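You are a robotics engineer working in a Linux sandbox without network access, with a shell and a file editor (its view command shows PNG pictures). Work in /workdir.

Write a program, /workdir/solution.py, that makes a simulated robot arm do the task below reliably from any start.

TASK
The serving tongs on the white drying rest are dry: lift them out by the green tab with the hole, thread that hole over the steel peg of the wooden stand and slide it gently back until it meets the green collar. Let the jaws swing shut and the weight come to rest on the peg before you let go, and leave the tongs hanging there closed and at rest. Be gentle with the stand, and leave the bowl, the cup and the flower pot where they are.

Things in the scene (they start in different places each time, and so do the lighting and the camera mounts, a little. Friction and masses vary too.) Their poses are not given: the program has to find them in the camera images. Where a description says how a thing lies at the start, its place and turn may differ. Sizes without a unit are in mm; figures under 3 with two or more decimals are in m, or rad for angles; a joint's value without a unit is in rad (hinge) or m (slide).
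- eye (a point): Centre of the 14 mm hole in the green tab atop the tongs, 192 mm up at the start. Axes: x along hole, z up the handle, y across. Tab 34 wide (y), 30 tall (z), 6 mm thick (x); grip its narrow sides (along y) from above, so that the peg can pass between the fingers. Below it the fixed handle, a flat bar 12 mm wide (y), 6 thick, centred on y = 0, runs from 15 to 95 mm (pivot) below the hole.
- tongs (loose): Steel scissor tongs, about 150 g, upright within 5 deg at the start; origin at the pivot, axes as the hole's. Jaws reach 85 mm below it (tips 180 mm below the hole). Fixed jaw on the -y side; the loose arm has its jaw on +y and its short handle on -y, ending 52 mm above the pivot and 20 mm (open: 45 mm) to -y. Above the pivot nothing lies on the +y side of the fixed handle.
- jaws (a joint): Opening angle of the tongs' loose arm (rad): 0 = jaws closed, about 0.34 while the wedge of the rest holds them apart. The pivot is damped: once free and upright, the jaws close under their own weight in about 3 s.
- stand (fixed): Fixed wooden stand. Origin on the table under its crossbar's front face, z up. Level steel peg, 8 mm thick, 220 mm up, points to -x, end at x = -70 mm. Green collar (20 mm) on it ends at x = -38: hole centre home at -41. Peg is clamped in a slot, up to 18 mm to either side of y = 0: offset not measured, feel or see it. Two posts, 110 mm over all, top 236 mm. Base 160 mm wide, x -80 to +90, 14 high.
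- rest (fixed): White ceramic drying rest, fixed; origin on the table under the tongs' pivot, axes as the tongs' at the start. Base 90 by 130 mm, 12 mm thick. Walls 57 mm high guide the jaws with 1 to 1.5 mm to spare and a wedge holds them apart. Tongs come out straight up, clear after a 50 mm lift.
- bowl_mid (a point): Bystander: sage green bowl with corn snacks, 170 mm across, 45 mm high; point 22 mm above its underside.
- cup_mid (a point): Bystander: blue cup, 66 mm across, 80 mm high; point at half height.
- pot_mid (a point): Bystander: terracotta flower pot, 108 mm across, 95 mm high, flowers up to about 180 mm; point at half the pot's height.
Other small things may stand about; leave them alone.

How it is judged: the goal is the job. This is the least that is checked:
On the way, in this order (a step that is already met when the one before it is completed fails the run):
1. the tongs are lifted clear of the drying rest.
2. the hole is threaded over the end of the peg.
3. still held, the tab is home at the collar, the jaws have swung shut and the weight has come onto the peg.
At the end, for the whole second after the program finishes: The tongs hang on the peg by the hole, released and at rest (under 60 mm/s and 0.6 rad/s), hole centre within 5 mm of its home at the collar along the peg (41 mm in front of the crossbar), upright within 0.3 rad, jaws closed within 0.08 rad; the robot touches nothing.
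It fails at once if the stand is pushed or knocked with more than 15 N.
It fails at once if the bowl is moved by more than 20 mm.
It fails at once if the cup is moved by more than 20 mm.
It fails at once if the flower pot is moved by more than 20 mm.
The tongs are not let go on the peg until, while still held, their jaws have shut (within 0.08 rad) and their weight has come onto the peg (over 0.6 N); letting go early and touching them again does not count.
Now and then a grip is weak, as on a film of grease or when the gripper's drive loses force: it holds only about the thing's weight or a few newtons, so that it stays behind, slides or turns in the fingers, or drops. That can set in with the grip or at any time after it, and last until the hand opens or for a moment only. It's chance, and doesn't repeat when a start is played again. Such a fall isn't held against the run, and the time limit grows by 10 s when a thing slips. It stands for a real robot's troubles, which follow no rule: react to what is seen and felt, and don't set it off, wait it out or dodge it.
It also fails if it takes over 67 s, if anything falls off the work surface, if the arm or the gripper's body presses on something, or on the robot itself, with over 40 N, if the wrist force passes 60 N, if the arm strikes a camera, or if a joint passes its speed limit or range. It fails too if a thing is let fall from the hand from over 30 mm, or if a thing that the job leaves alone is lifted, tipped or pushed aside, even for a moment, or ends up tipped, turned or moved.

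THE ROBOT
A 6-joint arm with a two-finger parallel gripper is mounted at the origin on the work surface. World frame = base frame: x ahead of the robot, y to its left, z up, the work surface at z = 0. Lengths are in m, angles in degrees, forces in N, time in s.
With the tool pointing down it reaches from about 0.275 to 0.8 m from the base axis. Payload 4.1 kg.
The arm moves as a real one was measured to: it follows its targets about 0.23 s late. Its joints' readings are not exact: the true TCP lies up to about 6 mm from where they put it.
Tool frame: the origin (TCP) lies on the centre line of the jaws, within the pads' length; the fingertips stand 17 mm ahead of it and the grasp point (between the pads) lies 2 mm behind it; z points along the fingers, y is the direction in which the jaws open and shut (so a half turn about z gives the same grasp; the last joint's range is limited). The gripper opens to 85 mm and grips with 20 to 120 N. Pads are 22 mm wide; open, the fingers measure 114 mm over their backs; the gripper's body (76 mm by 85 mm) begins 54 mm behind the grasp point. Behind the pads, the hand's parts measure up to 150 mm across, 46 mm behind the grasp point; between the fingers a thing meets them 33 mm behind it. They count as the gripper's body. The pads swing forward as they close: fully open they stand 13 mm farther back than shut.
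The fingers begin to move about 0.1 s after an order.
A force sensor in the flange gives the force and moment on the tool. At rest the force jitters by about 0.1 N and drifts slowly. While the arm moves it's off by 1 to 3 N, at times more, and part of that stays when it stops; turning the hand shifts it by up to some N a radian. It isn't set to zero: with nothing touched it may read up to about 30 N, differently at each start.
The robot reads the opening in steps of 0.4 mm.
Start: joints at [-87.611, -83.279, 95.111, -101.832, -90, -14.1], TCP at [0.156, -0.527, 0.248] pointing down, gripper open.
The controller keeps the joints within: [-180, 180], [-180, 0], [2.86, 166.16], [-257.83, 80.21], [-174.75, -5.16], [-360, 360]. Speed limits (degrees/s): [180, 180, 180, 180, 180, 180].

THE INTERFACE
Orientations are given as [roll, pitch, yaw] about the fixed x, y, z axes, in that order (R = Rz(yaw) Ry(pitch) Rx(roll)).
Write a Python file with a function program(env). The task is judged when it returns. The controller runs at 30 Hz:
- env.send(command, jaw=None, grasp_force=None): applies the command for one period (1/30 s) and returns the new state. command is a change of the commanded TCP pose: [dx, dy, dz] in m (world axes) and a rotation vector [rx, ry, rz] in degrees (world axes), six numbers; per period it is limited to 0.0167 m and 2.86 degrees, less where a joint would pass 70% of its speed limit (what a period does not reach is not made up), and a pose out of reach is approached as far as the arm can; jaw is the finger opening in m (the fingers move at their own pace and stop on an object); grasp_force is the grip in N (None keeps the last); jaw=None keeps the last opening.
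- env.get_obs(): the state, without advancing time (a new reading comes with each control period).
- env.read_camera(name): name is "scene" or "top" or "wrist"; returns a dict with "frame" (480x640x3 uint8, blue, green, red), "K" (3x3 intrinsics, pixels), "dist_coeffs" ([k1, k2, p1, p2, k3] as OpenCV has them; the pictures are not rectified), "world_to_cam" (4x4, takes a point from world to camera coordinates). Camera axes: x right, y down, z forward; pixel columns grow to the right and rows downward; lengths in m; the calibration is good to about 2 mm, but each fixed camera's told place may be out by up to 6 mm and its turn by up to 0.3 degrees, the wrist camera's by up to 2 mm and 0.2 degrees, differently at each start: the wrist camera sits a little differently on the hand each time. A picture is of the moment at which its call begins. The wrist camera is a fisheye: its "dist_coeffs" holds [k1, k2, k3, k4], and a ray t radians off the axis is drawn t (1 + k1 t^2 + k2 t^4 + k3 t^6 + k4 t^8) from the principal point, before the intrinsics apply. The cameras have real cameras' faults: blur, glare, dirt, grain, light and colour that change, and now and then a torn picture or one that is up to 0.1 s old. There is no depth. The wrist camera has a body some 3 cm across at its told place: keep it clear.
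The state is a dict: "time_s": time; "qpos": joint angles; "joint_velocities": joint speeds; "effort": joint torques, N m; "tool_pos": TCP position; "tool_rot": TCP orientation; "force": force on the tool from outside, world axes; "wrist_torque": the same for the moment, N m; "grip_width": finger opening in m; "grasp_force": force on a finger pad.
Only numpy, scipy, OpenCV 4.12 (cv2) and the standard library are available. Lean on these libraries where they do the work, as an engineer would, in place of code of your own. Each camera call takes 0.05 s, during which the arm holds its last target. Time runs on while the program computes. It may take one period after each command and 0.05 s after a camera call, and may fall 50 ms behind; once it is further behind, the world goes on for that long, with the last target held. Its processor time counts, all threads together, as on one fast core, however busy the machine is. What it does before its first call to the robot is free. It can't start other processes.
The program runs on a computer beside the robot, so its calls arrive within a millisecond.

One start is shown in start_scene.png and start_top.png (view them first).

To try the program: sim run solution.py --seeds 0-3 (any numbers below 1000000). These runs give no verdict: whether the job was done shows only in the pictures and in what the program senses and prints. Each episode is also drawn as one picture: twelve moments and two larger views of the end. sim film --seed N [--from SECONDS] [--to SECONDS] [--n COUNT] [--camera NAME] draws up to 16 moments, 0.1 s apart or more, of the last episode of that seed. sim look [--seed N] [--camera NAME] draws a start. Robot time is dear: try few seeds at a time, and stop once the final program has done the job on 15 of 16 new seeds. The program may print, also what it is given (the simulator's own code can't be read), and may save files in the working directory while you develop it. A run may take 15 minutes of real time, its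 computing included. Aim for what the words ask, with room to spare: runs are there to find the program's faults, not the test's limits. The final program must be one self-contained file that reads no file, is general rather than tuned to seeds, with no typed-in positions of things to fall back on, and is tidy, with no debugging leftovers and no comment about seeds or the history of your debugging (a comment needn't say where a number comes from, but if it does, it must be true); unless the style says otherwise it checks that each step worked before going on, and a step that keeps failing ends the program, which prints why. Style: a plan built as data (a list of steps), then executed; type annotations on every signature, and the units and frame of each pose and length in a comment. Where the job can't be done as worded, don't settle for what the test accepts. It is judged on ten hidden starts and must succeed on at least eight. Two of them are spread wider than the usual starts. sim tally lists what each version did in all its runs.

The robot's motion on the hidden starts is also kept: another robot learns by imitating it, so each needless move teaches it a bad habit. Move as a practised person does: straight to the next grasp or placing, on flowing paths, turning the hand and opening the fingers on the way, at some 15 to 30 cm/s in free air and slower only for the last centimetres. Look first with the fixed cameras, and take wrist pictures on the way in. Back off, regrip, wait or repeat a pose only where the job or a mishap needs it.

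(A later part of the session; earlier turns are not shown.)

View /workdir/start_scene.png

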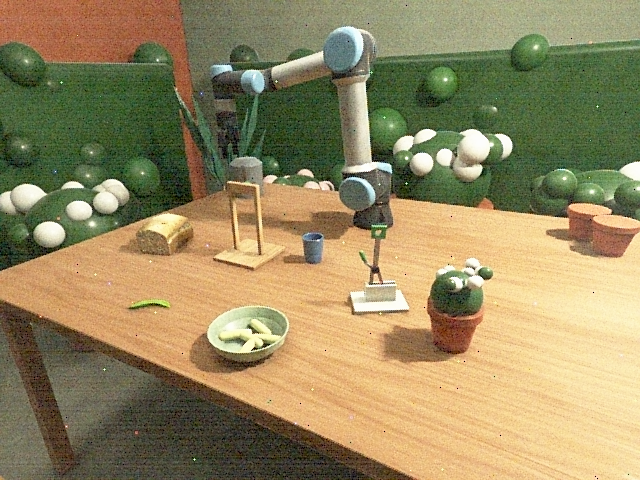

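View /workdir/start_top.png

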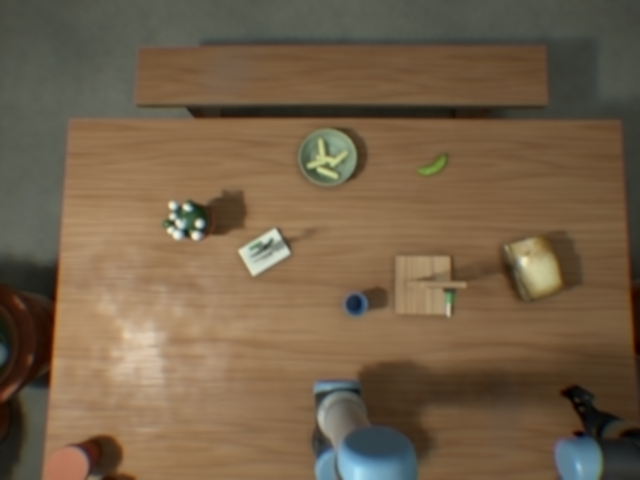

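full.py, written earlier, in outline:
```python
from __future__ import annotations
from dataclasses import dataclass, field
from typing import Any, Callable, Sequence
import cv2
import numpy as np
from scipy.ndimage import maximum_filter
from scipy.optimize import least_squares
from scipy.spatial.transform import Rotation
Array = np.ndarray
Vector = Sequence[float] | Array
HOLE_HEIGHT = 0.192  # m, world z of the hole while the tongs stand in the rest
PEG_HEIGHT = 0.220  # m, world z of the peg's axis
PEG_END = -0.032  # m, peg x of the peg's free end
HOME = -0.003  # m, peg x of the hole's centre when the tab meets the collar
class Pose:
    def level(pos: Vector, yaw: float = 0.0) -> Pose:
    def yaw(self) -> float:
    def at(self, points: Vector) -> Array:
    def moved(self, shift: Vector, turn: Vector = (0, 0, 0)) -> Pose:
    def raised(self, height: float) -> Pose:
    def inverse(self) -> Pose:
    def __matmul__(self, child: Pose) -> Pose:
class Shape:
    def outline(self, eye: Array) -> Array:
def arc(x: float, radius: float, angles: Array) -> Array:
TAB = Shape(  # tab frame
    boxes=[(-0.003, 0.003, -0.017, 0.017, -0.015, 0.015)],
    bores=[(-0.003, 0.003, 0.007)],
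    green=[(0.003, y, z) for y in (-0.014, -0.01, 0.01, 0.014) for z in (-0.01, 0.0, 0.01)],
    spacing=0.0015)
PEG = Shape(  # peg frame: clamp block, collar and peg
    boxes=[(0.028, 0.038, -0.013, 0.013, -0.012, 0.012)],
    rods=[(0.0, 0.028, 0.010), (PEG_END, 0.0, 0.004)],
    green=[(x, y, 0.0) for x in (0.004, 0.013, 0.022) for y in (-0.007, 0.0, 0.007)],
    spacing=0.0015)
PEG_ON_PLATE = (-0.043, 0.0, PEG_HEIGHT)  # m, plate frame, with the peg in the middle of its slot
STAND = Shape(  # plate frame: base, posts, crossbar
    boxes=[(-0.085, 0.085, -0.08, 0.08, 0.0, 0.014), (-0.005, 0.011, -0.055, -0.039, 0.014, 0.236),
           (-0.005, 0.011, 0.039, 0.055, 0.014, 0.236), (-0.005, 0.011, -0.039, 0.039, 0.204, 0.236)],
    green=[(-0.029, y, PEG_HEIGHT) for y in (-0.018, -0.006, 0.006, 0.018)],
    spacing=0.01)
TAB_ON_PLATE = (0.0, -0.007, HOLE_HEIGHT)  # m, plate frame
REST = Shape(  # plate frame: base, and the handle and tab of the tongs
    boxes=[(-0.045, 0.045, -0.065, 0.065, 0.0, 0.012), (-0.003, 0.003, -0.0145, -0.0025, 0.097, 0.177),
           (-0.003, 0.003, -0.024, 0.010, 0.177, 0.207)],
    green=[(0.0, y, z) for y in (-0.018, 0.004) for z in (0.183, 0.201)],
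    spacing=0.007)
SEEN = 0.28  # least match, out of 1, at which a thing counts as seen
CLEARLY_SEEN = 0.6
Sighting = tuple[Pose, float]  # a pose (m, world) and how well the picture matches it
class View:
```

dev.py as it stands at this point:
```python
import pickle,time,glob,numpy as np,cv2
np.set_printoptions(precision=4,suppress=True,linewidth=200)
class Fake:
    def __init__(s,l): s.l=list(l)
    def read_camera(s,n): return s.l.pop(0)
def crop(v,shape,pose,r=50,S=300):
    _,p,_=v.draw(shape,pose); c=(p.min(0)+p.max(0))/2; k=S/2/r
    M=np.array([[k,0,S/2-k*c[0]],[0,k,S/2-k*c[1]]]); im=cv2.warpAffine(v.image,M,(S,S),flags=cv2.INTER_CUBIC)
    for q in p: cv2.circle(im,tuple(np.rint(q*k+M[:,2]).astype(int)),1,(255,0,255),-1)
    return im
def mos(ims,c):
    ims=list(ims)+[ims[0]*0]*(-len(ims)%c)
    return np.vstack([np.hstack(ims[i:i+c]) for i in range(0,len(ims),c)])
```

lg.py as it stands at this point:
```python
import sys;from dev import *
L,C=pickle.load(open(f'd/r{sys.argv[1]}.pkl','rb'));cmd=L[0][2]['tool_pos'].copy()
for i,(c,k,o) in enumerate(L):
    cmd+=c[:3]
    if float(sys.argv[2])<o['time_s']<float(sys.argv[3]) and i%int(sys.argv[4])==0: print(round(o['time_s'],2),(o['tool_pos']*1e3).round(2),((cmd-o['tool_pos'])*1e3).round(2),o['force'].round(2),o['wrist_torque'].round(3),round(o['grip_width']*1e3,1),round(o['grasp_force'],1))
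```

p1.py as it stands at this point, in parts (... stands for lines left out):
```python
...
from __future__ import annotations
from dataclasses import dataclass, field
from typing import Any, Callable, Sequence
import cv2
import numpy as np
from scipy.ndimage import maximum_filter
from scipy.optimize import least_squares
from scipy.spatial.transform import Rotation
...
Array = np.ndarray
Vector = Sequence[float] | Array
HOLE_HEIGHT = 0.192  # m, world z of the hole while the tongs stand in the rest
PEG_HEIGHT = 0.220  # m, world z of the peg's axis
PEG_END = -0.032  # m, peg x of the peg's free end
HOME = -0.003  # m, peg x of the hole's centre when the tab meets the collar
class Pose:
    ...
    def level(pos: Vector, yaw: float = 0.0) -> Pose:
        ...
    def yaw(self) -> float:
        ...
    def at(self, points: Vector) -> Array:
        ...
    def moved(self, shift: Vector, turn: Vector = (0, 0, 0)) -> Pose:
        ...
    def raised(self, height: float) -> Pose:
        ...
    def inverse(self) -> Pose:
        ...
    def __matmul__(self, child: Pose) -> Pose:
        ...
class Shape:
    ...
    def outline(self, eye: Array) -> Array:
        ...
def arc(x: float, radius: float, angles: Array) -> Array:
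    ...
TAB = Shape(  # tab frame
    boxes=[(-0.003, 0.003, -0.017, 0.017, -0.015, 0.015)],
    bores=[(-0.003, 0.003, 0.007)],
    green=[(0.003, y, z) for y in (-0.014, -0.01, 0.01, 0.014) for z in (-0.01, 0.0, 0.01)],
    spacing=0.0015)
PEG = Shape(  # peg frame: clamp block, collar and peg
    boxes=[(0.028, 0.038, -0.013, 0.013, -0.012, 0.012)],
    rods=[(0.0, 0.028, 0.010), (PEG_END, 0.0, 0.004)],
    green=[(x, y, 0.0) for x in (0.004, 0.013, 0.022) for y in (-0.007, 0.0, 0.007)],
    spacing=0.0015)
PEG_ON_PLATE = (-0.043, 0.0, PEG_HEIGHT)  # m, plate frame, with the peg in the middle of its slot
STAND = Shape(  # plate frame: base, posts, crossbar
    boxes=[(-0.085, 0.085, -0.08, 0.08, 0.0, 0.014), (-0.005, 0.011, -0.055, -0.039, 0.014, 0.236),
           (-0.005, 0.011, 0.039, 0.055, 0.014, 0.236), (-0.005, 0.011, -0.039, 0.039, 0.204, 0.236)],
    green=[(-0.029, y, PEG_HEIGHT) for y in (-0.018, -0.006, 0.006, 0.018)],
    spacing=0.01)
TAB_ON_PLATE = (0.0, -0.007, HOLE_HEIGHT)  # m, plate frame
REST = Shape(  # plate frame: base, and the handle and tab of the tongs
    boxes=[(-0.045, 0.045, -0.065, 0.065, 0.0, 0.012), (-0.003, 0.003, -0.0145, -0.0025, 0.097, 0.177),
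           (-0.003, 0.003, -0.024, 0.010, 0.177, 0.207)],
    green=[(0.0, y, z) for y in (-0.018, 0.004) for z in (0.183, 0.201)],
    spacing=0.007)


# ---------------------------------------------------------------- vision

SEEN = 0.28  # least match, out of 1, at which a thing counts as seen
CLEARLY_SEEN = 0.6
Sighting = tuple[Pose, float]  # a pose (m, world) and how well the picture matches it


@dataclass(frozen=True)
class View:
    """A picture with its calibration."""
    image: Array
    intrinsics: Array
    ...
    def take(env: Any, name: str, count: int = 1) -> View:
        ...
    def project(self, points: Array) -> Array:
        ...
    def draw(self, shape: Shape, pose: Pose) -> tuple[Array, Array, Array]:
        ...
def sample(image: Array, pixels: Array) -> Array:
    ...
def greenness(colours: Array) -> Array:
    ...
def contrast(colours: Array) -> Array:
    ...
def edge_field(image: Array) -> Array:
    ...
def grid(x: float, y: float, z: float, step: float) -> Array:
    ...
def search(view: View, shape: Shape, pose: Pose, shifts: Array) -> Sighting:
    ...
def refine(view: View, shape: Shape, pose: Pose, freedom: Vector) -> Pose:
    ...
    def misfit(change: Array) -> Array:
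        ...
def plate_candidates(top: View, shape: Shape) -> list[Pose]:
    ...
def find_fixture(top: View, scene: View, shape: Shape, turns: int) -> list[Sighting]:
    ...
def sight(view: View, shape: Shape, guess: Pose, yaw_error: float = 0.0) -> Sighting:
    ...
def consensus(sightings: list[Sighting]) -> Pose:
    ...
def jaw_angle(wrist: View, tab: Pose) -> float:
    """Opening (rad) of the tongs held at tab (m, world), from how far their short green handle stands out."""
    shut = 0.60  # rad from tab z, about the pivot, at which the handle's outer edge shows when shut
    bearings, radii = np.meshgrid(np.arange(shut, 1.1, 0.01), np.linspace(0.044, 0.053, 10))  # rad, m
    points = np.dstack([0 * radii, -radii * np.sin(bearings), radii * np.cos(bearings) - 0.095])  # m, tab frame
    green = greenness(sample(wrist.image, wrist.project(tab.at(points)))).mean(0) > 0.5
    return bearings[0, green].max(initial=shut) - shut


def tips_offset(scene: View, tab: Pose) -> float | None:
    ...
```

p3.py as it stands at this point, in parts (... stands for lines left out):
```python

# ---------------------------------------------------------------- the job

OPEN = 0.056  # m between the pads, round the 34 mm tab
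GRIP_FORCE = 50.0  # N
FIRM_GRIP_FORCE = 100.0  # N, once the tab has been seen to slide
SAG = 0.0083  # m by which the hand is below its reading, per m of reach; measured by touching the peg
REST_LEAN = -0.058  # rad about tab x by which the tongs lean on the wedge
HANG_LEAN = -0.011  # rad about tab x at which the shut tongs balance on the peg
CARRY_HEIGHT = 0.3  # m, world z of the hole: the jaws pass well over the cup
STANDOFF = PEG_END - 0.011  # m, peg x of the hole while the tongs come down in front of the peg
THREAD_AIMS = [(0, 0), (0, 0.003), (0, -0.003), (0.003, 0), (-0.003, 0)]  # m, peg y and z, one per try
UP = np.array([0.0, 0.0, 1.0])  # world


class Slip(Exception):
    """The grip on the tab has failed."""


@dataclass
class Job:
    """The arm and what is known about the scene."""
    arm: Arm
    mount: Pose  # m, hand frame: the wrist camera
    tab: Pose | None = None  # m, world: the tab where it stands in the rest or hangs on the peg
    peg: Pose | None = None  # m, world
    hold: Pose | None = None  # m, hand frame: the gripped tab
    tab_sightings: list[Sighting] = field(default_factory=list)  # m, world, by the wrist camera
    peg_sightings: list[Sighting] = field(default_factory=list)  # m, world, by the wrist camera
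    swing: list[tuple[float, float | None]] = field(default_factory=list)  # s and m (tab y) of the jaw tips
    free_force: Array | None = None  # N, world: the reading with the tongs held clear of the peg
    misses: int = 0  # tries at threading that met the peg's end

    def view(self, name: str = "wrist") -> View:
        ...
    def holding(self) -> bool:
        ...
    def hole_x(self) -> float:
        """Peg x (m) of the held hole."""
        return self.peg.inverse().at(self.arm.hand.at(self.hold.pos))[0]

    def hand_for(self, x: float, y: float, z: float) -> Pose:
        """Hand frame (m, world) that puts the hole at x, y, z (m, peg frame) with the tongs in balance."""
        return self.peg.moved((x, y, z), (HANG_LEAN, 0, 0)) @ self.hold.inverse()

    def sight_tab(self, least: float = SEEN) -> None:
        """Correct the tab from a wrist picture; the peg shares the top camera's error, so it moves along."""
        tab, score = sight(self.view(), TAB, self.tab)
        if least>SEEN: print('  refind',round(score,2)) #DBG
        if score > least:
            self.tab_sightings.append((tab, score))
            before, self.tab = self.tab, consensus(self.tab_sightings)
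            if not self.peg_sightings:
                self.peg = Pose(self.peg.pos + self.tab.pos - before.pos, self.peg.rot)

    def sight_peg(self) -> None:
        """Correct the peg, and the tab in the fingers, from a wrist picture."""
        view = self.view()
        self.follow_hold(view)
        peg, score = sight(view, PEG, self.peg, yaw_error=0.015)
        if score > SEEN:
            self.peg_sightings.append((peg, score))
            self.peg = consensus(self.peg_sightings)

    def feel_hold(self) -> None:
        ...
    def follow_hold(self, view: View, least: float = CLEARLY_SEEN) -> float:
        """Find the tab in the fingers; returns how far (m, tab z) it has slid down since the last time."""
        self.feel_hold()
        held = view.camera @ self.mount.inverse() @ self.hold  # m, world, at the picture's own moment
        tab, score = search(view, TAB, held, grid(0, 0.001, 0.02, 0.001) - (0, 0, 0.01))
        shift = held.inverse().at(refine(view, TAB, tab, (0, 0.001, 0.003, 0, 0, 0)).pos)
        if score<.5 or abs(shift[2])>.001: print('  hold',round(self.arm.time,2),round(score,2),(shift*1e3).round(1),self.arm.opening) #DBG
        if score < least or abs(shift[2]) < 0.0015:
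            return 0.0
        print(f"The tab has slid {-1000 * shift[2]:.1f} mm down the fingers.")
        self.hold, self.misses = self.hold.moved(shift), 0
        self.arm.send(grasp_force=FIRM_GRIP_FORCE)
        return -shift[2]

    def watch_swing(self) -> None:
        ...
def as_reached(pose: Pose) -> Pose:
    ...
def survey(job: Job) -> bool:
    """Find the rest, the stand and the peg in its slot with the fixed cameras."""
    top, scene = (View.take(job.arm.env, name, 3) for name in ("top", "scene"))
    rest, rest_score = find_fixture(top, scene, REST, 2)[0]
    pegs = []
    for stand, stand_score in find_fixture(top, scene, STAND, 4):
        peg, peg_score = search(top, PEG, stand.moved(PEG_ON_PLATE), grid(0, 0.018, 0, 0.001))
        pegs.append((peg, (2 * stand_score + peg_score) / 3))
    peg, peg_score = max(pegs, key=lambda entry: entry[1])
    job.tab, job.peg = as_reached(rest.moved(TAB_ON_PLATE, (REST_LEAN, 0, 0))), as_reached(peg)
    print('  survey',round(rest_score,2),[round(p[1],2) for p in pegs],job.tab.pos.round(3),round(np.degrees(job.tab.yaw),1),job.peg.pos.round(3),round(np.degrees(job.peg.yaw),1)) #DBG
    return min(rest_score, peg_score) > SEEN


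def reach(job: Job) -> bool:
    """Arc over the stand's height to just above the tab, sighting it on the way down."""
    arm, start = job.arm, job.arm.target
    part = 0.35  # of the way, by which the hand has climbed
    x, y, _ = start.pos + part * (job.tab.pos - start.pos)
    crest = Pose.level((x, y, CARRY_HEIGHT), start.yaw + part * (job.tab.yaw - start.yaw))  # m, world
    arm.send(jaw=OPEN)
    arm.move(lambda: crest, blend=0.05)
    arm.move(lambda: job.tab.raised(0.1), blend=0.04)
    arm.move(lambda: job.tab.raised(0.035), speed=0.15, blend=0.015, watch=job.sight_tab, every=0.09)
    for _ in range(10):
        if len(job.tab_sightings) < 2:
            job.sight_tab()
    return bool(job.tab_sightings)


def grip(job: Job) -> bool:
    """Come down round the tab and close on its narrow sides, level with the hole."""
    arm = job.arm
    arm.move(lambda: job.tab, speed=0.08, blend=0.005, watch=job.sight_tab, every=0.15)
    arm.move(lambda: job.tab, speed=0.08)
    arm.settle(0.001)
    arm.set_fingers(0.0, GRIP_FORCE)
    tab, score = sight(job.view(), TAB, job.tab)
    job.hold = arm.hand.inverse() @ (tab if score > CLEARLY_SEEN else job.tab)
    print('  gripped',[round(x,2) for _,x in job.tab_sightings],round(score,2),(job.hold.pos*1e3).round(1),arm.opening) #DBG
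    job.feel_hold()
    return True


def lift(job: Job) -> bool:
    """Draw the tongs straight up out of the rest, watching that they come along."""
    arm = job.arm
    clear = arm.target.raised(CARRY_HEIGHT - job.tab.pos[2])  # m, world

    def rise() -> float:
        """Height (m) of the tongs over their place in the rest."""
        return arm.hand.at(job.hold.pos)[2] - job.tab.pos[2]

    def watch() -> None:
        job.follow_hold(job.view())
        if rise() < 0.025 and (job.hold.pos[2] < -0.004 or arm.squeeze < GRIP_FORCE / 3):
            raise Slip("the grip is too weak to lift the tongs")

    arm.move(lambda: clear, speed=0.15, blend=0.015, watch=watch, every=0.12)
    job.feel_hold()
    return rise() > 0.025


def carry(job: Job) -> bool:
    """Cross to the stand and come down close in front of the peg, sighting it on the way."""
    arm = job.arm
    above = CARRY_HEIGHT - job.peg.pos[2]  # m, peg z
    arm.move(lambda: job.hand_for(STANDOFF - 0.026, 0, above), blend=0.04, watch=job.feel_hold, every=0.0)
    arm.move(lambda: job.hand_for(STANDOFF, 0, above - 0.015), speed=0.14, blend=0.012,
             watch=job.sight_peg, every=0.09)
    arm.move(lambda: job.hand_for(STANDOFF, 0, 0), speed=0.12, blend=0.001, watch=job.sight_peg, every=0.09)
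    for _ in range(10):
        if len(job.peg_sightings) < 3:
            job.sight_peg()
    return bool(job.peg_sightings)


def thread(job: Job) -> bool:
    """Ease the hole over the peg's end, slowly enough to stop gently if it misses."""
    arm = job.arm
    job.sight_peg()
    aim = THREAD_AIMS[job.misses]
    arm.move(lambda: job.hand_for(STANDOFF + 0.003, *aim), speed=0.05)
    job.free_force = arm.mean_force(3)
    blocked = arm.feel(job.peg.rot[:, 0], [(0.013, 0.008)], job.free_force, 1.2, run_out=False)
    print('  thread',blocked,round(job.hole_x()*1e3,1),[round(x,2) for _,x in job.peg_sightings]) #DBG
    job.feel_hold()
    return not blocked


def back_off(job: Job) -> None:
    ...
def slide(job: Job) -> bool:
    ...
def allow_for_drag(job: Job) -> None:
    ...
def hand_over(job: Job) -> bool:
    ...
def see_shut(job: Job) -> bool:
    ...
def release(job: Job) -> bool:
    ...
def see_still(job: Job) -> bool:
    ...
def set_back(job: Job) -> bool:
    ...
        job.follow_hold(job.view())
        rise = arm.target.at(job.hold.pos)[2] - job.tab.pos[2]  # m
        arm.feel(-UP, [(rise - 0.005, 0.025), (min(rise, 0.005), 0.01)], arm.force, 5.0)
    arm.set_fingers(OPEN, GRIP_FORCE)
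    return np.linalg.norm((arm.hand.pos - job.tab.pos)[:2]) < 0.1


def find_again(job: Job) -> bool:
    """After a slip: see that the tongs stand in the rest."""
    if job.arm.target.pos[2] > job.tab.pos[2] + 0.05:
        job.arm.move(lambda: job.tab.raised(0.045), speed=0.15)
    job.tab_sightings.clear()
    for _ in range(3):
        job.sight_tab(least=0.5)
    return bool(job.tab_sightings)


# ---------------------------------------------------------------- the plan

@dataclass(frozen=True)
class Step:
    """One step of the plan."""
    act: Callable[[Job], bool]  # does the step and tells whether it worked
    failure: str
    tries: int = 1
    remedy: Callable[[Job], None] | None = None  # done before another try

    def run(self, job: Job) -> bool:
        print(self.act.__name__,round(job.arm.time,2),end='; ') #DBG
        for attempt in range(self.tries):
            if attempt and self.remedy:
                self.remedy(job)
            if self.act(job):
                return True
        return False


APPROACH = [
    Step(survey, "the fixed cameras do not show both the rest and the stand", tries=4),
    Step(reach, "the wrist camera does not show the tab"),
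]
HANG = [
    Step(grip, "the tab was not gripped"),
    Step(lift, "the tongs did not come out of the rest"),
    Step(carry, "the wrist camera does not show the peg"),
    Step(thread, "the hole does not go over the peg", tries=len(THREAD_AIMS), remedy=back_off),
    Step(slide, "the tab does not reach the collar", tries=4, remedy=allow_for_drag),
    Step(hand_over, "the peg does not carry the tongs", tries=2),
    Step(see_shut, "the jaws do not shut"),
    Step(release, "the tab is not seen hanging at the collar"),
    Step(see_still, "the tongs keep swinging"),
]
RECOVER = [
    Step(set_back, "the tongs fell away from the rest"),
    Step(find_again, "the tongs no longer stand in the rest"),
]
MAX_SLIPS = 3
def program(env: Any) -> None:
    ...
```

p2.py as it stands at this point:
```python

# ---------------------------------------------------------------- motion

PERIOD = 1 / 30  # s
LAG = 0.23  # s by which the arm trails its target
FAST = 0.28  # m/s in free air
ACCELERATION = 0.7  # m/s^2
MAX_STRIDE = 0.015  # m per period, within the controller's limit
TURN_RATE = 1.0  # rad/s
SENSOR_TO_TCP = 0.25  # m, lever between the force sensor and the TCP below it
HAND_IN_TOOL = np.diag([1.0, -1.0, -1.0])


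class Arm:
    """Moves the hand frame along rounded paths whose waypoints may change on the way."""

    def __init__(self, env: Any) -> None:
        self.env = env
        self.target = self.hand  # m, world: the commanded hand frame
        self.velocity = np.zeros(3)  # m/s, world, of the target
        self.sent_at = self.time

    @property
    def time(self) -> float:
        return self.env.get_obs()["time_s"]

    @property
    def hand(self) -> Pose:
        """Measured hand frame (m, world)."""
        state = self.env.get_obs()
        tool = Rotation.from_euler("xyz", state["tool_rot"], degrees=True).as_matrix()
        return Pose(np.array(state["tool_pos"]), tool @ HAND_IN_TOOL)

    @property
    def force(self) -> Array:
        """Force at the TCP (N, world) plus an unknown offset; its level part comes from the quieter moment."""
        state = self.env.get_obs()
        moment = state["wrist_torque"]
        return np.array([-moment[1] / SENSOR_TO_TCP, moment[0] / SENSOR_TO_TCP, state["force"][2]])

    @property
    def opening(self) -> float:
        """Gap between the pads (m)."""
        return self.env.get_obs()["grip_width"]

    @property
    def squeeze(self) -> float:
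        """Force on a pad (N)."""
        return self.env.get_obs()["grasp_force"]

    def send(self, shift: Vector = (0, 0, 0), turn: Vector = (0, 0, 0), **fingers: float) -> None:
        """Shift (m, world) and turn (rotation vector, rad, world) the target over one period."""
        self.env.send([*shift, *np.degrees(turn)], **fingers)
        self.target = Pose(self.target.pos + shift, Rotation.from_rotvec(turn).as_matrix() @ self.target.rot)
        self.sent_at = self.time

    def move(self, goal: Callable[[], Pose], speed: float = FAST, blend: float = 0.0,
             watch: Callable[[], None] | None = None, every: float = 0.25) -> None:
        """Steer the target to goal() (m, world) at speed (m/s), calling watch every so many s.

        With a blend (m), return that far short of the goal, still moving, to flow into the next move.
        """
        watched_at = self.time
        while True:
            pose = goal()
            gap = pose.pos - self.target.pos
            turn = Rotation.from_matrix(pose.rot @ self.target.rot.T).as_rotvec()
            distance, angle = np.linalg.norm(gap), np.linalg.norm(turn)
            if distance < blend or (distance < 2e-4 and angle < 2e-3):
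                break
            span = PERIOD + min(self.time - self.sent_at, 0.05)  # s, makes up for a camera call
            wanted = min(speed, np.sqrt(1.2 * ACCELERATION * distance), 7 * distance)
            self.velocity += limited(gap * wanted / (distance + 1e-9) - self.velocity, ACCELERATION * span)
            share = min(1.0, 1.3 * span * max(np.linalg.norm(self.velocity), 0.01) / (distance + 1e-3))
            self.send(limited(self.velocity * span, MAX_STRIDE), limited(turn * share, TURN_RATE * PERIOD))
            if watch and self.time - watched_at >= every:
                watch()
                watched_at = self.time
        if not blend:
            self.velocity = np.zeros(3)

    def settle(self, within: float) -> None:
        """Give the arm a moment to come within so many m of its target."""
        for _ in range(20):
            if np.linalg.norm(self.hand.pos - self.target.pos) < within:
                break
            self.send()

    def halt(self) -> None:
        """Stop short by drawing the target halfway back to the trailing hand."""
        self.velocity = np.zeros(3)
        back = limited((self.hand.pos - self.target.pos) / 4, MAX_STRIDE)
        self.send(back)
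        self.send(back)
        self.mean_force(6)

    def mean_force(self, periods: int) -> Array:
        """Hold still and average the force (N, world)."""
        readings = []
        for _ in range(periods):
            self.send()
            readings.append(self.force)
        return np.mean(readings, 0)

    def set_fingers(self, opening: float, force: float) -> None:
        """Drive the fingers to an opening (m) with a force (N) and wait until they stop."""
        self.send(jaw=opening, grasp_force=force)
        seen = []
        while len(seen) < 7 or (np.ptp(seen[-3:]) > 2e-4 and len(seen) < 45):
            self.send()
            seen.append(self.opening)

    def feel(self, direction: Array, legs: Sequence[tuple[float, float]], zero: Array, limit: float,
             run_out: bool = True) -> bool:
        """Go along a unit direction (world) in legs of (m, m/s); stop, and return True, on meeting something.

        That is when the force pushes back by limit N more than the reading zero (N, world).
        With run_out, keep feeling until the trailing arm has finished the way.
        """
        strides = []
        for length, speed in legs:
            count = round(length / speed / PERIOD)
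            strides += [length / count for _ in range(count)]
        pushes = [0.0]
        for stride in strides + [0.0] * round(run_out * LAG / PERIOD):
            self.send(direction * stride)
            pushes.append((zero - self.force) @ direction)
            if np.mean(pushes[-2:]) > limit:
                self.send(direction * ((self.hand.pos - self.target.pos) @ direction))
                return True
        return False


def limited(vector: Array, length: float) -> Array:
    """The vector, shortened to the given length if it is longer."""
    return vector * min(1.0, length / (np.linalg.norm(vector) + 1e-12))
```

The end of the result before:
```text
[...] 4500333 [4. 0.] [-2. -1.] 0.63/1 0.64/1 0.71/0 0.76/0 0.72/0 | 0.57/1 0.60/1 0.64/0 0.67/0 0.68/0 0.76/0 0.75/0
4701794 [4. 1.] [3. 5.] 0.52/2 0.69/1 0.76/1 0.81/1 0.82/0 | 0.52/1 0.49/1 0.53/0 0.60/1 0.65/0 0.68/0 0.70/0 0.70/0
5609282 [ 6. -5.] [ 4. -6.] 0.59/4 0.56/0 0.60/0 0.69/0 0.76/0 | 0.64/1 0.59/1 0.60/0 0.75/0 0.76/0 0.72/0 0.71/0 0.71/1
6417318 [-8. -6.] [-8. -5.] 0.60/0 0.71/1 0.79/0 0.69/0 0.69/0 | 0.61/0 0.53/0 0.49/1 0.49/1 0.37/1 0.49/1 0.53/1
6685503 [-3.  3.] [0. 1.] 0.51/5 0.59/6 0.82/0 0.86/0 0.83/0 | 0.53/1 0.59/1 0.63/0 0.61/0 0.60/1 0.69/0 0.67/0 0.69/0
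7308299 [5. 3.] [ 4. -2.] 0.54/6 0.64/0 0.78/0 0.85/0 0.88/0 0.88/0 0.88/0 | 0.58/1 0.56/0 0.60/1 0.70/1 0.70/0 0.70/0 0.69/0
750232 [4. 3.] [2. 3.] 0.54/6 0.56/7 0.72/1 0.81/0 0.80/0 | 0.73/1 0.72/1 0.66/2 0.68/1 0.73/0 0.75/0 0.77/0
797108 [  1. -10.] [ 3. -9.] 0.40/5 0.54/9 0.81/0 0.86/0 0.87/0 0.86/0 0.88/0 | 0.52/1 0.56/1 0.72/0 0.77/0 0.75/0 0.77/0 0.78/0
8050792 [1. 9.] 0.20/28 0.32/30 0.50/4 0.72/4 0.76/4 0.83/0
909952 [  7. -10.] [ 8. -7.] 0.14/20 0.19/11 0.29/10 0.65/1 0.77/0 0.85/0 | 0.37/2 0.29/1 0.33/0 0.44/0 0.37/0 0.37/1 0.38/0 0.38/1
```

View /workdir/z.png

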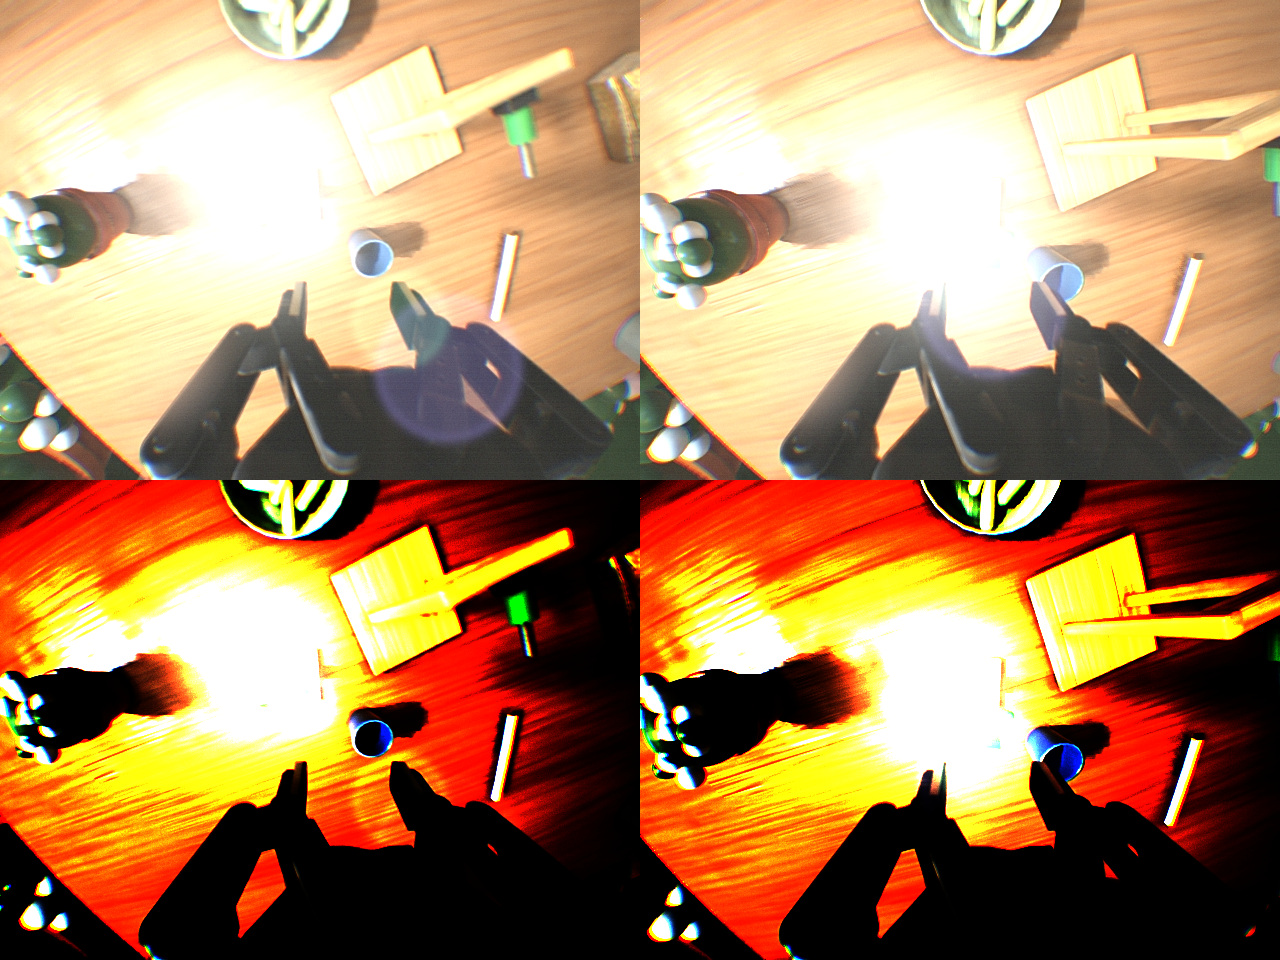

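```bash
cd /workdir; python3 - <<'E'
def rep(s,a,b):
    assert s.count(a)==1,(a,s.count(a)); return s.replace(a,b)
def cut(s,a,b,new):
    i=s.index(a);j=s.index(b,i);return s[:i]+new+s[j:]
s=open('p1.py').read()
s=rep(s,"    green = greenness(sample(wrist.image, wrist.project(tab.at(points)))).mean(0) > 0.5\n","    colours = sample(cv2.GaussianBlur(wrist.image, (0, 0), 1.2), wrist.project(tab.at(points)))\n    green = greenness(colours).mean(0) > 0.7\n")
s=rep(s,"SEEN = 0.28  # least match, out of 1, at which a thing counts as seen\nCLEARLY_SEEN = 0.6\n","SEEN = 0.28  # least match, out of 1, at which a thing counts as seen\nTAB_SEEN = 0.45  # the plain tab is more easily mistaken than the peg\nTAB_CLEAR = 0.6  # good enough to measure the tab in the fingers\n")
open('p1.py','w').write(s)
s=open('p3.py').read()
s=rep(s,"OPEN = 0.056","OPEN = 0.06")
s=rep(s,"THREAD_AIMS = [(0, 0), (0, 0.003), (0, -0.003), (0.003, 0), (-0.003, 0)]  # m, peg y and z, one per try\n",
"""THREAD_AIMS = [(0, 0), (0, 0.0035), (0, -0.0035), (0.004, 0), (-0.004, 0)]  # m, peg y and z, one per try
TAB_VIEWPOINTS = [(0, 0, 0.042), (0, 0.06, 0.07), (-0.05, 0, 0.05), (0, -0.06, 0.07)]  # m from the tab, level axes
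PEG_VIEWPOINTS = [(STANDOFF - 0.004, 0.04, 0), (STANDOFF - 0.004, -0.04, 0)]  # m, peg frame, of the hole
""")
s=rep(s,"    tab: Pose | None = None","    surveyed_tab: Pose | None = None  # m, world, by the fixed cameras\n    surveyed_peg: Pose | None = None  # m, world, by the fixed cameras\n    tab: Pose | None = None")
s=rep(s,"    tab_sightings:","    hold_seen: bool = False  # whether a clear picture has confirmed the hold\n    tab_sightings:")
s=cut(s,"    def sight_tab","    def sight_peg",'''    def sight_tab(self) -> None:
        """Correct the tab from a wrist picture; the peg shares the top camera's error, so it moves along."""
        tab, score = sight(self.view(), TAB, self.surveyed_tab)
        if score<TAB_SEEN: print('(%.2f)'%score,end='') #DBG
        if score > TAB_SEEN:
            self.tab_sightings.append((tab, score))
            self.tab = consensus(self.tab_sightings)
            if not self.peg_sightings:
                self.peg = Pose(self.surveyed_peg.pos + self.tab.pos - self.surveyed_tab.pos, self.peg.rot)

''')
s=rep(s,"sight(view, PEG, self.peg,","sight(view, PEG, self.surveyed_peg,")
s=s.replace("CLEARLY_SEEN","TAB_CLEAR")
s=rep(s,"        tab, score = search(view, TAB, held,",'''        if not self.hold_seen:
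            tab, score = sight(view, TAB, held)
            print('  first hold',round(score,2),(held.inverse().at(tab.pos)*1e3).round(1),(self.hold.pos*1e3).round(1)) #DBG
            if score > least:
                self.hold, self.hold_seen = self.hold @ held.inverse() @ tab, True
            return 0.0
        tab, score = search(view, TAB, held,''')
s=rep(s,"    job.tab, job.peg = as_reached(rest.moved(TAB_ON_PLATE, (REST_LEAN, 0, 0))), as_reached(peg)\n","    job.tab = job.surveyed_tab = as_reached(rest.moved(TAB_ON_PLATE, (REST_LEAN, 0, 0)))\n    job.peg = job.surveyed_peg = as_reached(peg)\n")
s=cut(s,"def reach(","def lift(",'''def reach(job: Job) -> bool:
    """Arc over the stand's height to just above the tab, sighting it on the way down."""
    arm, start = job.arm, job.arm.target
    part = 0.15 / np.linalg.norm(job.tab.pos - start.pos)  # share of the way spent climbing: the first 0.15 m
    x, y, _ = start.pos + part * (job.tab.pos - start.pos)
    crest = Pose.level((x, y, CARRY_HEIGHT), start.yaw + part * (job.tab.yaw - start.yaw))  # m, world
    arm.send(jaw=OPEN)
    arm.move(lambda: crest, blend=0.05)
    arm.move(lambda: job.tab.raised(0.1), blend=0.04)
    arm.move(lambda: job.tab.raised(0.03), speed=0.15, blend=0.015, watch=job.sight_tab, every=0.09)
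    return find_tab(job)


def find_tab(job: Job) -> bool:
    """Make sure of the tab before the fingers go down; step aside if a glint off the steel hides it."""
    job.sight_tab()
    for viewpoint in TAB_VIEWPOINTS:
        if len(job.tab_sightings) < 2:
            aside = Pose(Pose.level(job.tab.pos, job.tab.yaw).at(viewpoint), job.tab.rot)  # m, world
            job.arm.move(lambda: aside, speed=0.15, watch=job.sight_tab, every=0.09)
            job.arm.settle(0.005)
            job.sight_tab()
            job.sight_tab()
    if np.linalg.norm((job.arm.target.pos - job.tab.pos)[:2]) > 0.01:
        job.arm.move(lambda: job.tab.raised(0.045), speed=0.15, blend=0.004, watch=job.sight_tab, every=0.09)
    return len(job.tab_sightings) >= 2


def grip(job: Job) -> bool:
    """Come down round the tab and close on its narrow sides, level with the hole."""
    arm = job.arm
    arm.move(lambda: job.tab.moved((0, 0, 0.025)), speed=0.08, blend=0.008, watch=job.sight_tab, every=0.09)
    arm.move(lambda: job.tab, speed=0.08, blend=0.005, watch=job.sight_tab, every=0.15)
    arm.move(lambda: job.tab, speed=0.08)
    arm.settle(0.001)
    arm.set_fingers(0.0, GRIP_FORCE)
    job.hold, job.hold_seen = arm.hand.inverse() @ job.tab, False
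    print([round(x,2) for _,x in job.tab_sightings],end='') #DBG
    job.follow_hold(job.view())
    return job.holding()


''')
s=cut(s,"def carry(","def thread(",'''def carry(job: Job) -> bool:
    """Cross to the stand and come down close in front of the peg, sighting it on the way."""
    arm = job.arm
    above = CARRY_HEIGHT - job.peg.pos[2]  # m, peg z
    front = STANDOFF - 0.026  # m, peg x at which the crossing ends
    corner_x, corner_y = -0.03, 0.14  # m, peg frame: passing outside this point clears the near post
    x, y, _ = job.peg.inverse().at(arm.target.pos)
    if x - front > (corner_x - front) * abs(y) / corner_y:
        arm.move(lambda: job.hand_for(corner_x, np.copysign(corner_y, y), above), blend=0.04, watch=job.feel_hold)
    arm.move(lambda: job.hand_for(front, 0, above), blend=0.04, watch=job.feel_hold)
    arm.move(lambda: job.hand_for(STANDOFF, 0, above - 0.015), speed=0.14, blend=0.012,
             watch=job.sight_peg, every=0.09)
    arm.move(lambda: job.hand_for(STANDOFF, 0, 0), speed=0.12, blend=0.001, watch=job.sight_peg, every=0.09)
    for viewpoint in PEG_VIEWPOINTS:
        if len(job.peg_sightings) < 2:
            arm.move(lambda: job.hand_for(*viewpoint), speed=0.1, watch=job.sight_peg, every=0.09)
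            arm.move(lambda: job.hand_for(STANDOFF, 0, 0), speed=0.1, watch=job.sight_peg, every=0.09)
    if not job.peg_sightings:
        print("Glare hides the peg from the wrist camera; going by the top camera and by feel.")
    return job.holding()


''')
s=cut(s,"def find_again(","\n\n# ------",'''def find_again(job: Job) -> bool:
    """After a slip: see that the tongs still stand in the rest."""
    job.tab_sightings.clear()
    if job.arm.target.pos[2] > job.tab.pos[2] + 0.05:
        job.arm.move(lambda: job.tab.raised(0.045), speed=0.15, watch=job.sight_tab, every=0.15)
    job.sight_tab()
    return find_tab(job)
''')
s=rep(s,'Step(carry, "the wrist camera does not show the peg")','Step(carry, "the tongs were lost on the way")')
open('p3.py','w').write(s)
s=open('p2.py').read()
s=rep(s,"every: float = 0.25","every: float = 0.0")
open('p2.py','w').write(s)
E
cat p1.py p2.py p3.py > full.py; cat > t7.py <<'E'
from full import *
from dev import *
def hand(o): return Pose(o['tool_pos'],Rotation.from_euler('xyz',o['tool_rot'],degrees=True).as_matrix()@np.diag([1.,-1,-1]))
for f in sorted(glob.glob('d/r*.pkl')):
    L,C=pickle.load(open(f,'rb'));H=[(o,c) for n,o,c in C if n=='wrist' and .03<o['grip_width']<.036]
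    if len(H)<5: continue
    r=[]
    for o,c in (H[0],H[-3],H[-2],H[-1]):
        v=View.take(Fake([c]),'wrist');r.append(round(jaw_angle(v,sight(v,TAB,hand(o))[0]),2))
    print(*r,end=' | ')
E
python3 t7.py; echo
cat > go.sh <<'E'
cat p1.py p2.py p3.py rec.py $2 > run.py; sim run run.py --seeds $1 | grep -v drawn | sed 's/  */ /g; s/peaks.*limit)//' | tr '\n' ' ' | sed 's/seed /\nseed /g'; echo
E
sh go.sh 23-26; sh go.sh 9
```

```text
0.48 0.0 0.0 0.0 | 0.35 0.0 0.0 0.0 | 0.32 0.0 0.0 0.0 | 0.41 0.03 0.0 0.0 | 0.4 0.0 0.0 0.0 | 0.34 0.0 0.0 0.0 | 0.48 0.07 0.03 0.0 | 0.37 0.0 0.0 0.0 | 0.48 0.0 0.0 0.0 | 0.35 0.0 0.0 0.0 | 0.0 0.0 0.0 0.0 | 0.38 0.0 0.0 0.0 | 0.0 0.0 0.0 0.0 | 0.38 0.0 0.0 0.0 | 0.39 0.0 0.0 0.0 | 0.34 0.0 0.0 0.0 | 0.0 0.0 0.0 0.0 | 0.41 0.0 0.0 0.0 | 0.45 0.0 0.0 0.0 | 0.37 0.0 0.0 0.0 | 0.47 0.02 0.04 0.0 | 0.35 0.0 0.0 0.0 | 

seed 23: ran (20.03 s, 0.45 s of it while the program computed)  : {'wrist_N': 4.42, 'joint_speed': 0.22}  printed:  id 8050792  survey 0.05; survey 0.71 [0.48, 0.27, 0.16, 0.13] [0.669 0.253 0.198] 4.2 [ 0.521 -0.248 0.225] -13.2  reach 0.8; (0.18)(0.42)grip 4.9; [0.56, 0.66, 0.8, 0.89] first hold 0.83 [-0.2 0.1 0. ] [-0.1 -0.1 -0.5]  lift 6.28; carry 6.9; thread 9.98; thread False -29.0 [0.48, 0.33, 0.31, 0.41, 0.51, 0.55, 0.55, 0.55]  slide 12.07; slide True -2.6  hand_over 14.47; hand over [-3. 0. -2.7] 2.36  see_shut 16.23; jaw 0.0  release 16.33; final 0.59 [-2.9 -0.5 -2.7]  see_still 17.68; The tongs hang on the peg.  end 17.7333  SWING mean -0.0 amp 0.2 rms 0.1 
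seed 24: ran (18.57 s, 0.38 s of it while the program computed)  : {'wrist_N': 4.81, 'joint_speed': 0.19}  printed:  id 909952  survey 0.05; survey 0.7 [0.47, 0.21, 0.23, 0.18] [ 0.553 -0.225 0.197] -1.0 [0.465 0.271 0.224] -0.2  reach 0.73; (0.12)(0.19)grip 3.27; [0.52, 0.66, 0.77, 0.85] first hold 0.79 [-0.1 1.4 0.1] [-0.1 0.4 -0.5]  lift 4.68; carry 5.33; thread 8.45; thread False -29.0 [0.39, 0.3, 0.34, 0.4, 0.44, 0.39, 0.38, 0.39]  slide 10.5; slide True -1.9  hand_over 13.1; hand over [-2.2 -0.1 -2.4] 2.04  see_shut 14.77; jaw 0.0  release 14.87; final 0.57 [-1.6 -0.6 -2.4]  see_still 16.22; The tongs hang on the peg.  end 16.2667  SWING mean -5.1 amp 0.6 rms 1.6 
seed 25: ran (19.76 s, 0.49 s of it while the program computed)  : {'wrist_N': 5.62, 'joint_speed': 0.24}  printed:  id 750232  survey 0.05; survey 0.62 [0.49, 0.37, 0.22, 0.19] [0.548 0.214 0.197] 27.1 [ 0.356 -0.338 0.224] -4.8  reach 0.74; (0.43)grip 4.47; [0.56, 0.63, 0.82, 0.84, 0.8] first hold 0.8 [-0.8 0.4 0. ] [-0.1 0.5 -0.6]  lift 5.92; carry 6.58; hold 9.06 0.66 [-0. -0.2 -1.3] 0.032785  thread 9.94; thread False -29.0 [0.75, 0.68, 0.64, 0.67, 0.72, 0.73, 0.77]  slide 12.03; slide True -3.3  hand_over 14.26; hand over [-3.6 -0. -2.4] 2.32  see_shut 15.96; jaw 0.0  release 16.06; final 0.58 [-3.4 0.3 -2.5]  see_still 17.41; The jaw tips are hidden, so their swing was not checked.  The tongs hang on the peg.  end 17.4583  SWING mean 0.0 amp 0.0 rms 0.0 
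seed 26: stopped at 20.96 s: the program stopped with an error, or used up its computing time (20.96 s, 0.49 s of it while the program computed)  : {'wrist_N': 2.94, 'joint_speed': 0.35}  printed:  Traceback (most recent call last):  File "/workdir/run.py", line 855, in program  finally: _pk.dump((r.log,r.cams),open('d/r%d.pkl'%k,'wb'))  ~~~~~~~~^^^^^^^^^^^^^^^^^^^^^^^^^^^^^^^^^^^^^^^^^  OSError: [Errno 27] File too large  id 3353000  survey 0.05; survey 0.6 [0.44, 0.23, 0.21, 0.16] [0.541 0.1 0.197] -17.0 [ 0.544 -0.132 0.225] 7.8  reach 0.79; (0.02)(0.00)(0.01)(0.01)(0.01)(0.05)(0.11)(0.13)(0.09)(0.13)(0.21)(0.26)(0.35)(0.38)(0.42)(0.43)(0.34)(0.22)(0.24)(0.18)(0.08)(0.04)(0.05)(0.04)(0.13)(0.07)(0.03)(0.05)(0.05)(0.06)(0.18)(0.22)(0.12)grip 8.28; (0.08)(0.24)(0.43)[0.87, 0.81] first hold 0.39 [-0.3 1.1 0.1] [-0.1 0. -0.4]  lift 9.78; first hold 0.4 [-0.3 1.2 0.1] [-0.1 0. -0.4]  first hold 0.43 [-0.2 1.2 0.1] [-0.1 0. -0.4]  first hold 0.38 [-0.3 1.2 0.1] [-0.1 0. -0.4]  carry 10.43; first hold 0.71 [-0.5 0.9 0. ] [-0.1 0. -0.4]  thread 12.47; thread False -29.1 [0.77, 0.67, 0.68, 0.77, 0.74, 0.71, 0.7]  slide 14.53; slide True -3.5  hand_over 16.69; hand over [-3.9 0. -2.7] 1.9  see_shut 18.46; jaw 0.0  release 18.56; final 0.6 [-3.7 -0.5 -2.7]  see_still 19.91; The tongs hang on the peg.  end 19.9583  SWING mean 0.3 amp 0.0 rms 0.0 4 run 

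seed 9: ran (17.68 s, 0.47 s of it while the program computed)  : {'wrist_N': 5.06, 'joint_speed': 0.2}  printed:  id 3065322  survey 0.05; survey 0.65 [0.4, 0.21, 0.21, 0.22] [ 0.612 -0.198 0.197] 31.3 [0.457 0.132 0.224] 9.6  reach 0.77; (0.04)(0.04)grip 3.53; (0.03)(0.16)[0.77, 0.63] first hold 0.58 [ 0.4 -0. 0. ] [-0.1 -0.1 -0.4]  lift 4.95; first hold 0.55 [ 0.3 -0.1 0. ] [-0.1 -0.1 -0.4]  first hold 0.55 [ 0.3 -0. 0. ] [-0.1 -0.1 -0.4]  first hold 0.55 [ 0.2 -0.1 0. ] [-0.1 -0.1 -0.4]  carry 5.6; first hold 0.66 [ 0.4 -0.2 0. ] [-0.1 -0.1 -0.4]  thread 8.33; thread False -29.1 [0.29, 0.61, 0.71, 0.45, 0.64, 0.43, 0.47, 0.49]  slide 10.38; slide True -2.4  hand_over 12.85; hand over [-2.8 -0. -0.5] 2.34  see_shut 13.88; jaw 0.0  release 13.98; final 0.61 [-1.4 -0.8 -0.5]  see_still 15.33; The tongs hang on the peg.  end 15.3833  SWING mean -0.1 amp 0.1 rms 0.1 1 run
```

```bash
cd /workdir; sed -i "s/_pk.dump((r.log,r.cams)/_pk.dump((r.log,r.cams[:55])/" rec.py
python3 lg.py 3065322 8.3 13 4 | cut -c1-130
cat > h1.py <<'E'
_t=thread
def _thread(job):
    if not hasattr(job,'_x'): job._x=1; job.surveyed_peg=job.surveyed_peg.raised(.0045); job.peg=job.peg.raised(.0045); job.peg_sightings[:]=[(p.raised(.0045),s) for p,s in job.peg_sightings]
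    return _t(job)
HANG[3]=Step(_thread,HANG[3].failure,HANG[3].tries,back_off)
E
cat > h2.py <<'E'
_n=[0]
def _sq(self):
    if _n[0]==0 and self.hand.pos[2]>.202: _n[0]=1; return 3.
    return 50.
Arm.squeeze=property(_sq)
E
cat > h3.py <<'E'
_n=[0]
def _hook(s,k):
    o=s.e.get_obs()
    if _n[0]==0 and o['grasp_force']>20 and o['tool_pos'][2]>.203: _n[0]=1; return dict(k,jaw=.04)
    if 0<_n[0]<5:
        _n[0]+=1
        if _n[0]==5: return dict(k,jaw=0.)
    return k
E
sh go.sh 20 h1.py; sh go.sh 21 h2.py; sh go.sh 22 h3.py
```

```text
8.42 [408.23 120.81 229.15] [ 1.74  0.59 -4.56] [-5.88  3.33 -6.67] [-0.03  -0.129 -0.   ] 32.8 49.9
8.55 [408.85 121.1  226.17] [ 1.92  0.45 -1.7 ] [-6.07  2.76 -5.92] [-0.037 -0.132  0.012] 32.8 49.9
8.68 [409.92 121.36 224.97] [ 1.09  0.23 -0.53] [-5.85  3.37 -5.99] [-0.035 -0.142  0.005] 32.8 49.9
8.82 [410.54 121.5  224.51] [ 0.99  0.18 -0.08] [-5.83  3.32 -5.83] [-0.034 -0.124  0.004] 32.8 49.9
8.95 [411.08 121.63 224.38] [1.5  0.24 0.05] [-5.94  3.45 -6.21] [-0.039 -0.128  0.005] 32.8 49.9
9.08 [411.9  121.75 224.33] [1.72 0.29 0.1 ] [-6.05  3.3  -6.04] [-0.043 -0.136  0.016] 32.8 49.9
9.22 [412.87 121.91 224.3 ] [1.8  0.32 0.14] [-6.09  3.02 -5.39] [-0.029 -0.124  0.001] 32.8 49.9
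9.35 [413.87 122.11 224.3 ] [1.84 0.3  0.13] [-6.1   3.5  -6.25] [-0.037 -0.137  0.001] 32.8 49.9
9.48 [414.92 122.28 224.31] [1.84 0.31 0.12] [-5.74  2.92 -5.92] [-0.044 -0.134  0.011] 32.8 49.9
9.62 [415.96 122.46 224.3 ] [1.84 0.31 0.14] [-6.25  3.11 -5.86] [-0.032 -0.131  0.019] 32.8 49.9
9.75 [417.01 122.65 224.3 ] [1.84 0.3  0.14] [-6.21  3.03 -5.8 ] [-0.04  -0.132  0.01 ] 32.8 49.9
9.88 [418.04 122.83 224.29] [1.85 0.31 0.14] [-5.94  2.79 -5.76] [-0.028 -0.129  0.008] 32.8 49.9
10.02 [419.1  123.02 224.3 ] [1.85 0.29 0.14] [-5.94  3.21 -6.62] [-0.047 -0.144  0.01 ] 32.8 49.9
10.15 [420.16 123.18 224.31] [1.83 0.31 0.12] [-6.43  2.89 -6.45] [-0.04  -0.135  0.022] 32.8 49.9
10.28 [421.18 123.36 224.28] [1.85 0.31 0.16] [-6.22  3.11 -6.04] [-0.039 -0.136  0.01 ] 32.8 49.9
10.42 [422.24 123.55 224.31] [2.4  0.41 0.13] [-5.8   2.87 -6.52] [-0.037 -0.145  0.01 ] 32.8 49.9
10.55 [423.64 123.81 224.32] [4.29 0.72 0.12] [-6.2   3.17 -6.2 ] [-0.04  -0.124  0.01 ] 32.8 49.9
10.68 [426.05 124.22 224.29] [5.17 0.87 0.14] [-6.09  2.73 -6.39] [-0.041 -0.127  0.026] 32.8 49.9
10.82 [429.02 124.72 224.3 ] [5.49 0.95 0.13] [-5.89  3.23 -6.11] [-0.03  -0.127  0.004] 32.8 49.9
10.95 [432.21 125.28 224.3 ] [5.59 0.96 0.13] [-5.78  2.95 -5.88] [-0.041 -0.146  0.011] 32.8 49.9
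11.08 [435.45 125.84 224.33] [5.63 0.96 0.1 ] [-6.49  3.17 -5.78] [-0.013 -0.125  0.023] 33.6 25.4
11.22 [438.74 126.4  224.31] [4.26 0.74 0.13] [-6.05  2.97 -6.23] [-0.03  -0.136  0.021] 32.8 52.4
11.35 [441.26 126.86 224.3 ] [2.25 0.37 0.13] [-6.04  3.19 -6.42] [-0.028 -0.151  0.021] 32.8 52.4
11.48 [442.63 127.07 224.29] [1.41 0.25 0.15] [-5.97  2.68 -5.8 ] [-0.027 -0.137  0.012] 32.8 52.4
11.62 [443.46 127.23 224.29] [1.1  0.18 0.15] [-6.38  2.83 -6.37] [-0.032 -0.133  0.018] 32.8 52.4
11.75 [444.07 127.35 224.29] [1.01 0.16 0.15] [-6.17  2.88 -6.44] [-0.031 -0.145  0.013] 32.8 52.4
11.88 [444.61 127.42 224.27] [0.99 0.17 0.17] [-6.4   2.99 -6.37] [-0.024 -0.14   0.022] 32.8 52.4
12.02 [445.16 127.52 224.3 ] [0.96 0.16 0.14] [-5.91  2.76 -6.38] [-0.032 -0.149  0.013] 32.8 52.4
12.15 [445.68 127.61 224.29] [0.97 0.16 0.14] [-6.17  3.12 -6.44] [-0.035 -0.136  0.017] 32.8 52.4
12.28 [446.21 127.71 224.31] [0.95 0.16 0.12] [-5.75  3.05 -6.28] [-0.032 -0.133  0.013] 32.8 52.4
12.42 [446.73 127.8  224.3 ] [0.96 0.16 0.14] [-6.16  3.05 -5.97] [-0.047 -0.146  0.007] 32.8 52.4
12.55 [447.24 127.89 224.29] [0.96 0.16 0.14] [-5.97  2.58 -5.88] [-0.038 -0.134  0.01 ] 32.8 52.4
12.68 [447.78 127.98 224.29] [0.95 0.15 0.15] [-6.    2.85 -5.93] [-0.033 -0.124  0.024] 32.8 52.4
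12.82 [448.2  128.06 224.26] [1.05 0.17 0.18] [-9.27  2.17 -5.38] [-0.178  0.612  0.01 ] 32.8 52.5
12.95 [448.21 128.06 224.14] [-0.31 -0.06  0.3 ] [-10.21   2.03  -5.25] [-0.233  0.871  0.008] 32.8 52.5

seed 20: ran (22.03 s, 0.45 s of it while the program computed)  : {'wrist_N': 6.62, 'joint_speed': 0.24}  printed:  id 6685503  survey 0.05; survey 0.65 [0.47, 0.27, 0.22, 0.13] [ 0.496 -0.247 0.197] 17.9 [0.546 0.188 0.225] 0.1  reach 0.8; grip 3.13; [0.52, 0.64, 0.83, 0.84, 0.86, 0.82] first hold 0.83 [-0.1 -0.4 0. ] [-0.1 0.1 -0.4]  lift 4.52; carry 5.17; _thread 7.92; thread True -35.0 [0.52, 0.61, 0.64, 0.62, 0.65, 0.68, 0.67, 0.64]  thread True -35.3 [0.52, 0.61, 0.64, 0.62, 0.65, 0.68, 0.67, 0.64, 0.61]  thread False -28.9 [0.52, 0.61, 0.64, 0.62, 0.65, 0.68, 0.67, 0.64, 0.61, 0.65]  slide 14.03; slide True -3.6  hand_over 16.2; hand over [-3.9 -0.1 -6.9] 2.03  see_shut 18.23; jaw 0.0  release 18.33; final 0.64 [-3.1 -0.9 -6.8]  see_still 19.68; The tongs hang on the peg.  end 19.7333  SWING mean -0.9 amp 0.4 rms 0.2 1 run 

seed 21: ran (24.16 s, 0.42 s of it while the program computed)  : {'wrist_N': 4.61, 'joint_speed': 0.27}  printed:  id 4088564  survey 0.05; survey 0.46 [0.41, 0.24, 0.13, 0.11] [0.49 0.297 0.197] -7.3 [ 0.553 -0.184 0.225] -14.2  reach 0.78; grip 4.71; [0.51, 0.6, 0.68, 0.74, 0.78, 0.83] first hold 0.7 [-0.6 0.1 -0. ] [-0.1 -0.1 -0.4]  lift 6.12; Slip: the grip is too weak to lift the tongs.  set_back 6.49; find_again 8.97; grip 9.07; [0.88, 0.88, 0.88, 0.89, 0.87] first hold 0.72 [-0.1 0.1 0. ] [-0.1 -0.1 -0.4]  lift 10.54; carry 11.19; thread 14.07; thread False -29.1 [0.59, 0.52, 0.58, 0.65, 0.74, 0.77, 0.77, 0.79]  slide 16.12; slide True -2.3  hand_over 18.62; hand over [-2.6 -0. -2.6] 2.25  see_shut 20.36; jaw 0.0  release 20.46; final 0.59 [-2.7 -0.3 -2.6]  see_still 21.81; The tongs hang on the peg.  end 21.8583  SWING mean -0.0 amp 0.4 rms 0.2 1 run 

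seed 22: ran (20.87 s, 0.44 s of it while the program computed)  : {'wrist_N': 4.9, 'joint_speed': 0.19}  printed:  id 2494269  survey 0.05; survey 0.67 [0.48, 0.31, 0.15, 0.14] [ 0.505 -0.301 0.197] 13.6 [0.589 0.27 0.225] 5.2  reach 0.79; (0.30)grip 3.02; [0.51, 0.58, 0.72, 0.8, 0.86] first hold 0.78 [0. 0.2 0. ] [-0.1 0.1 -0.5]  lift 4.44; Slip: the grip is too weak to lift the tongs.  set_back 4.81; find_again 5.61; grip 5.71; [0.85, 0.85, 0.85] first hold 0.77 [-0. 0.2 0. ] [-0.1 0.1 -0.4]  lift 6.97; carry 7.62; hold 10.21 0.81 [ 0. -0.1 -1. ] 0.032785  thread 10.69; thread False -29.0 [0.57, 0.61, 0.65, 0.74, 0.77, 0.79, 0.8]  slide 12.78; slide True -2.3  hand_over 15.28; hand over [-2.6 0. -2.8] 2.2  see_shut 17.07; jaw 0.0  release 17.18; final 0.61 [-2.1 -0.7 -2.8]  see_still 18.52; The jaw tips are hidden, so their swing was not checked.  The tongs hang on the peg.  end 18.575  SWING mean 2.2 amp 3.4 rms 1.6 1 run
```

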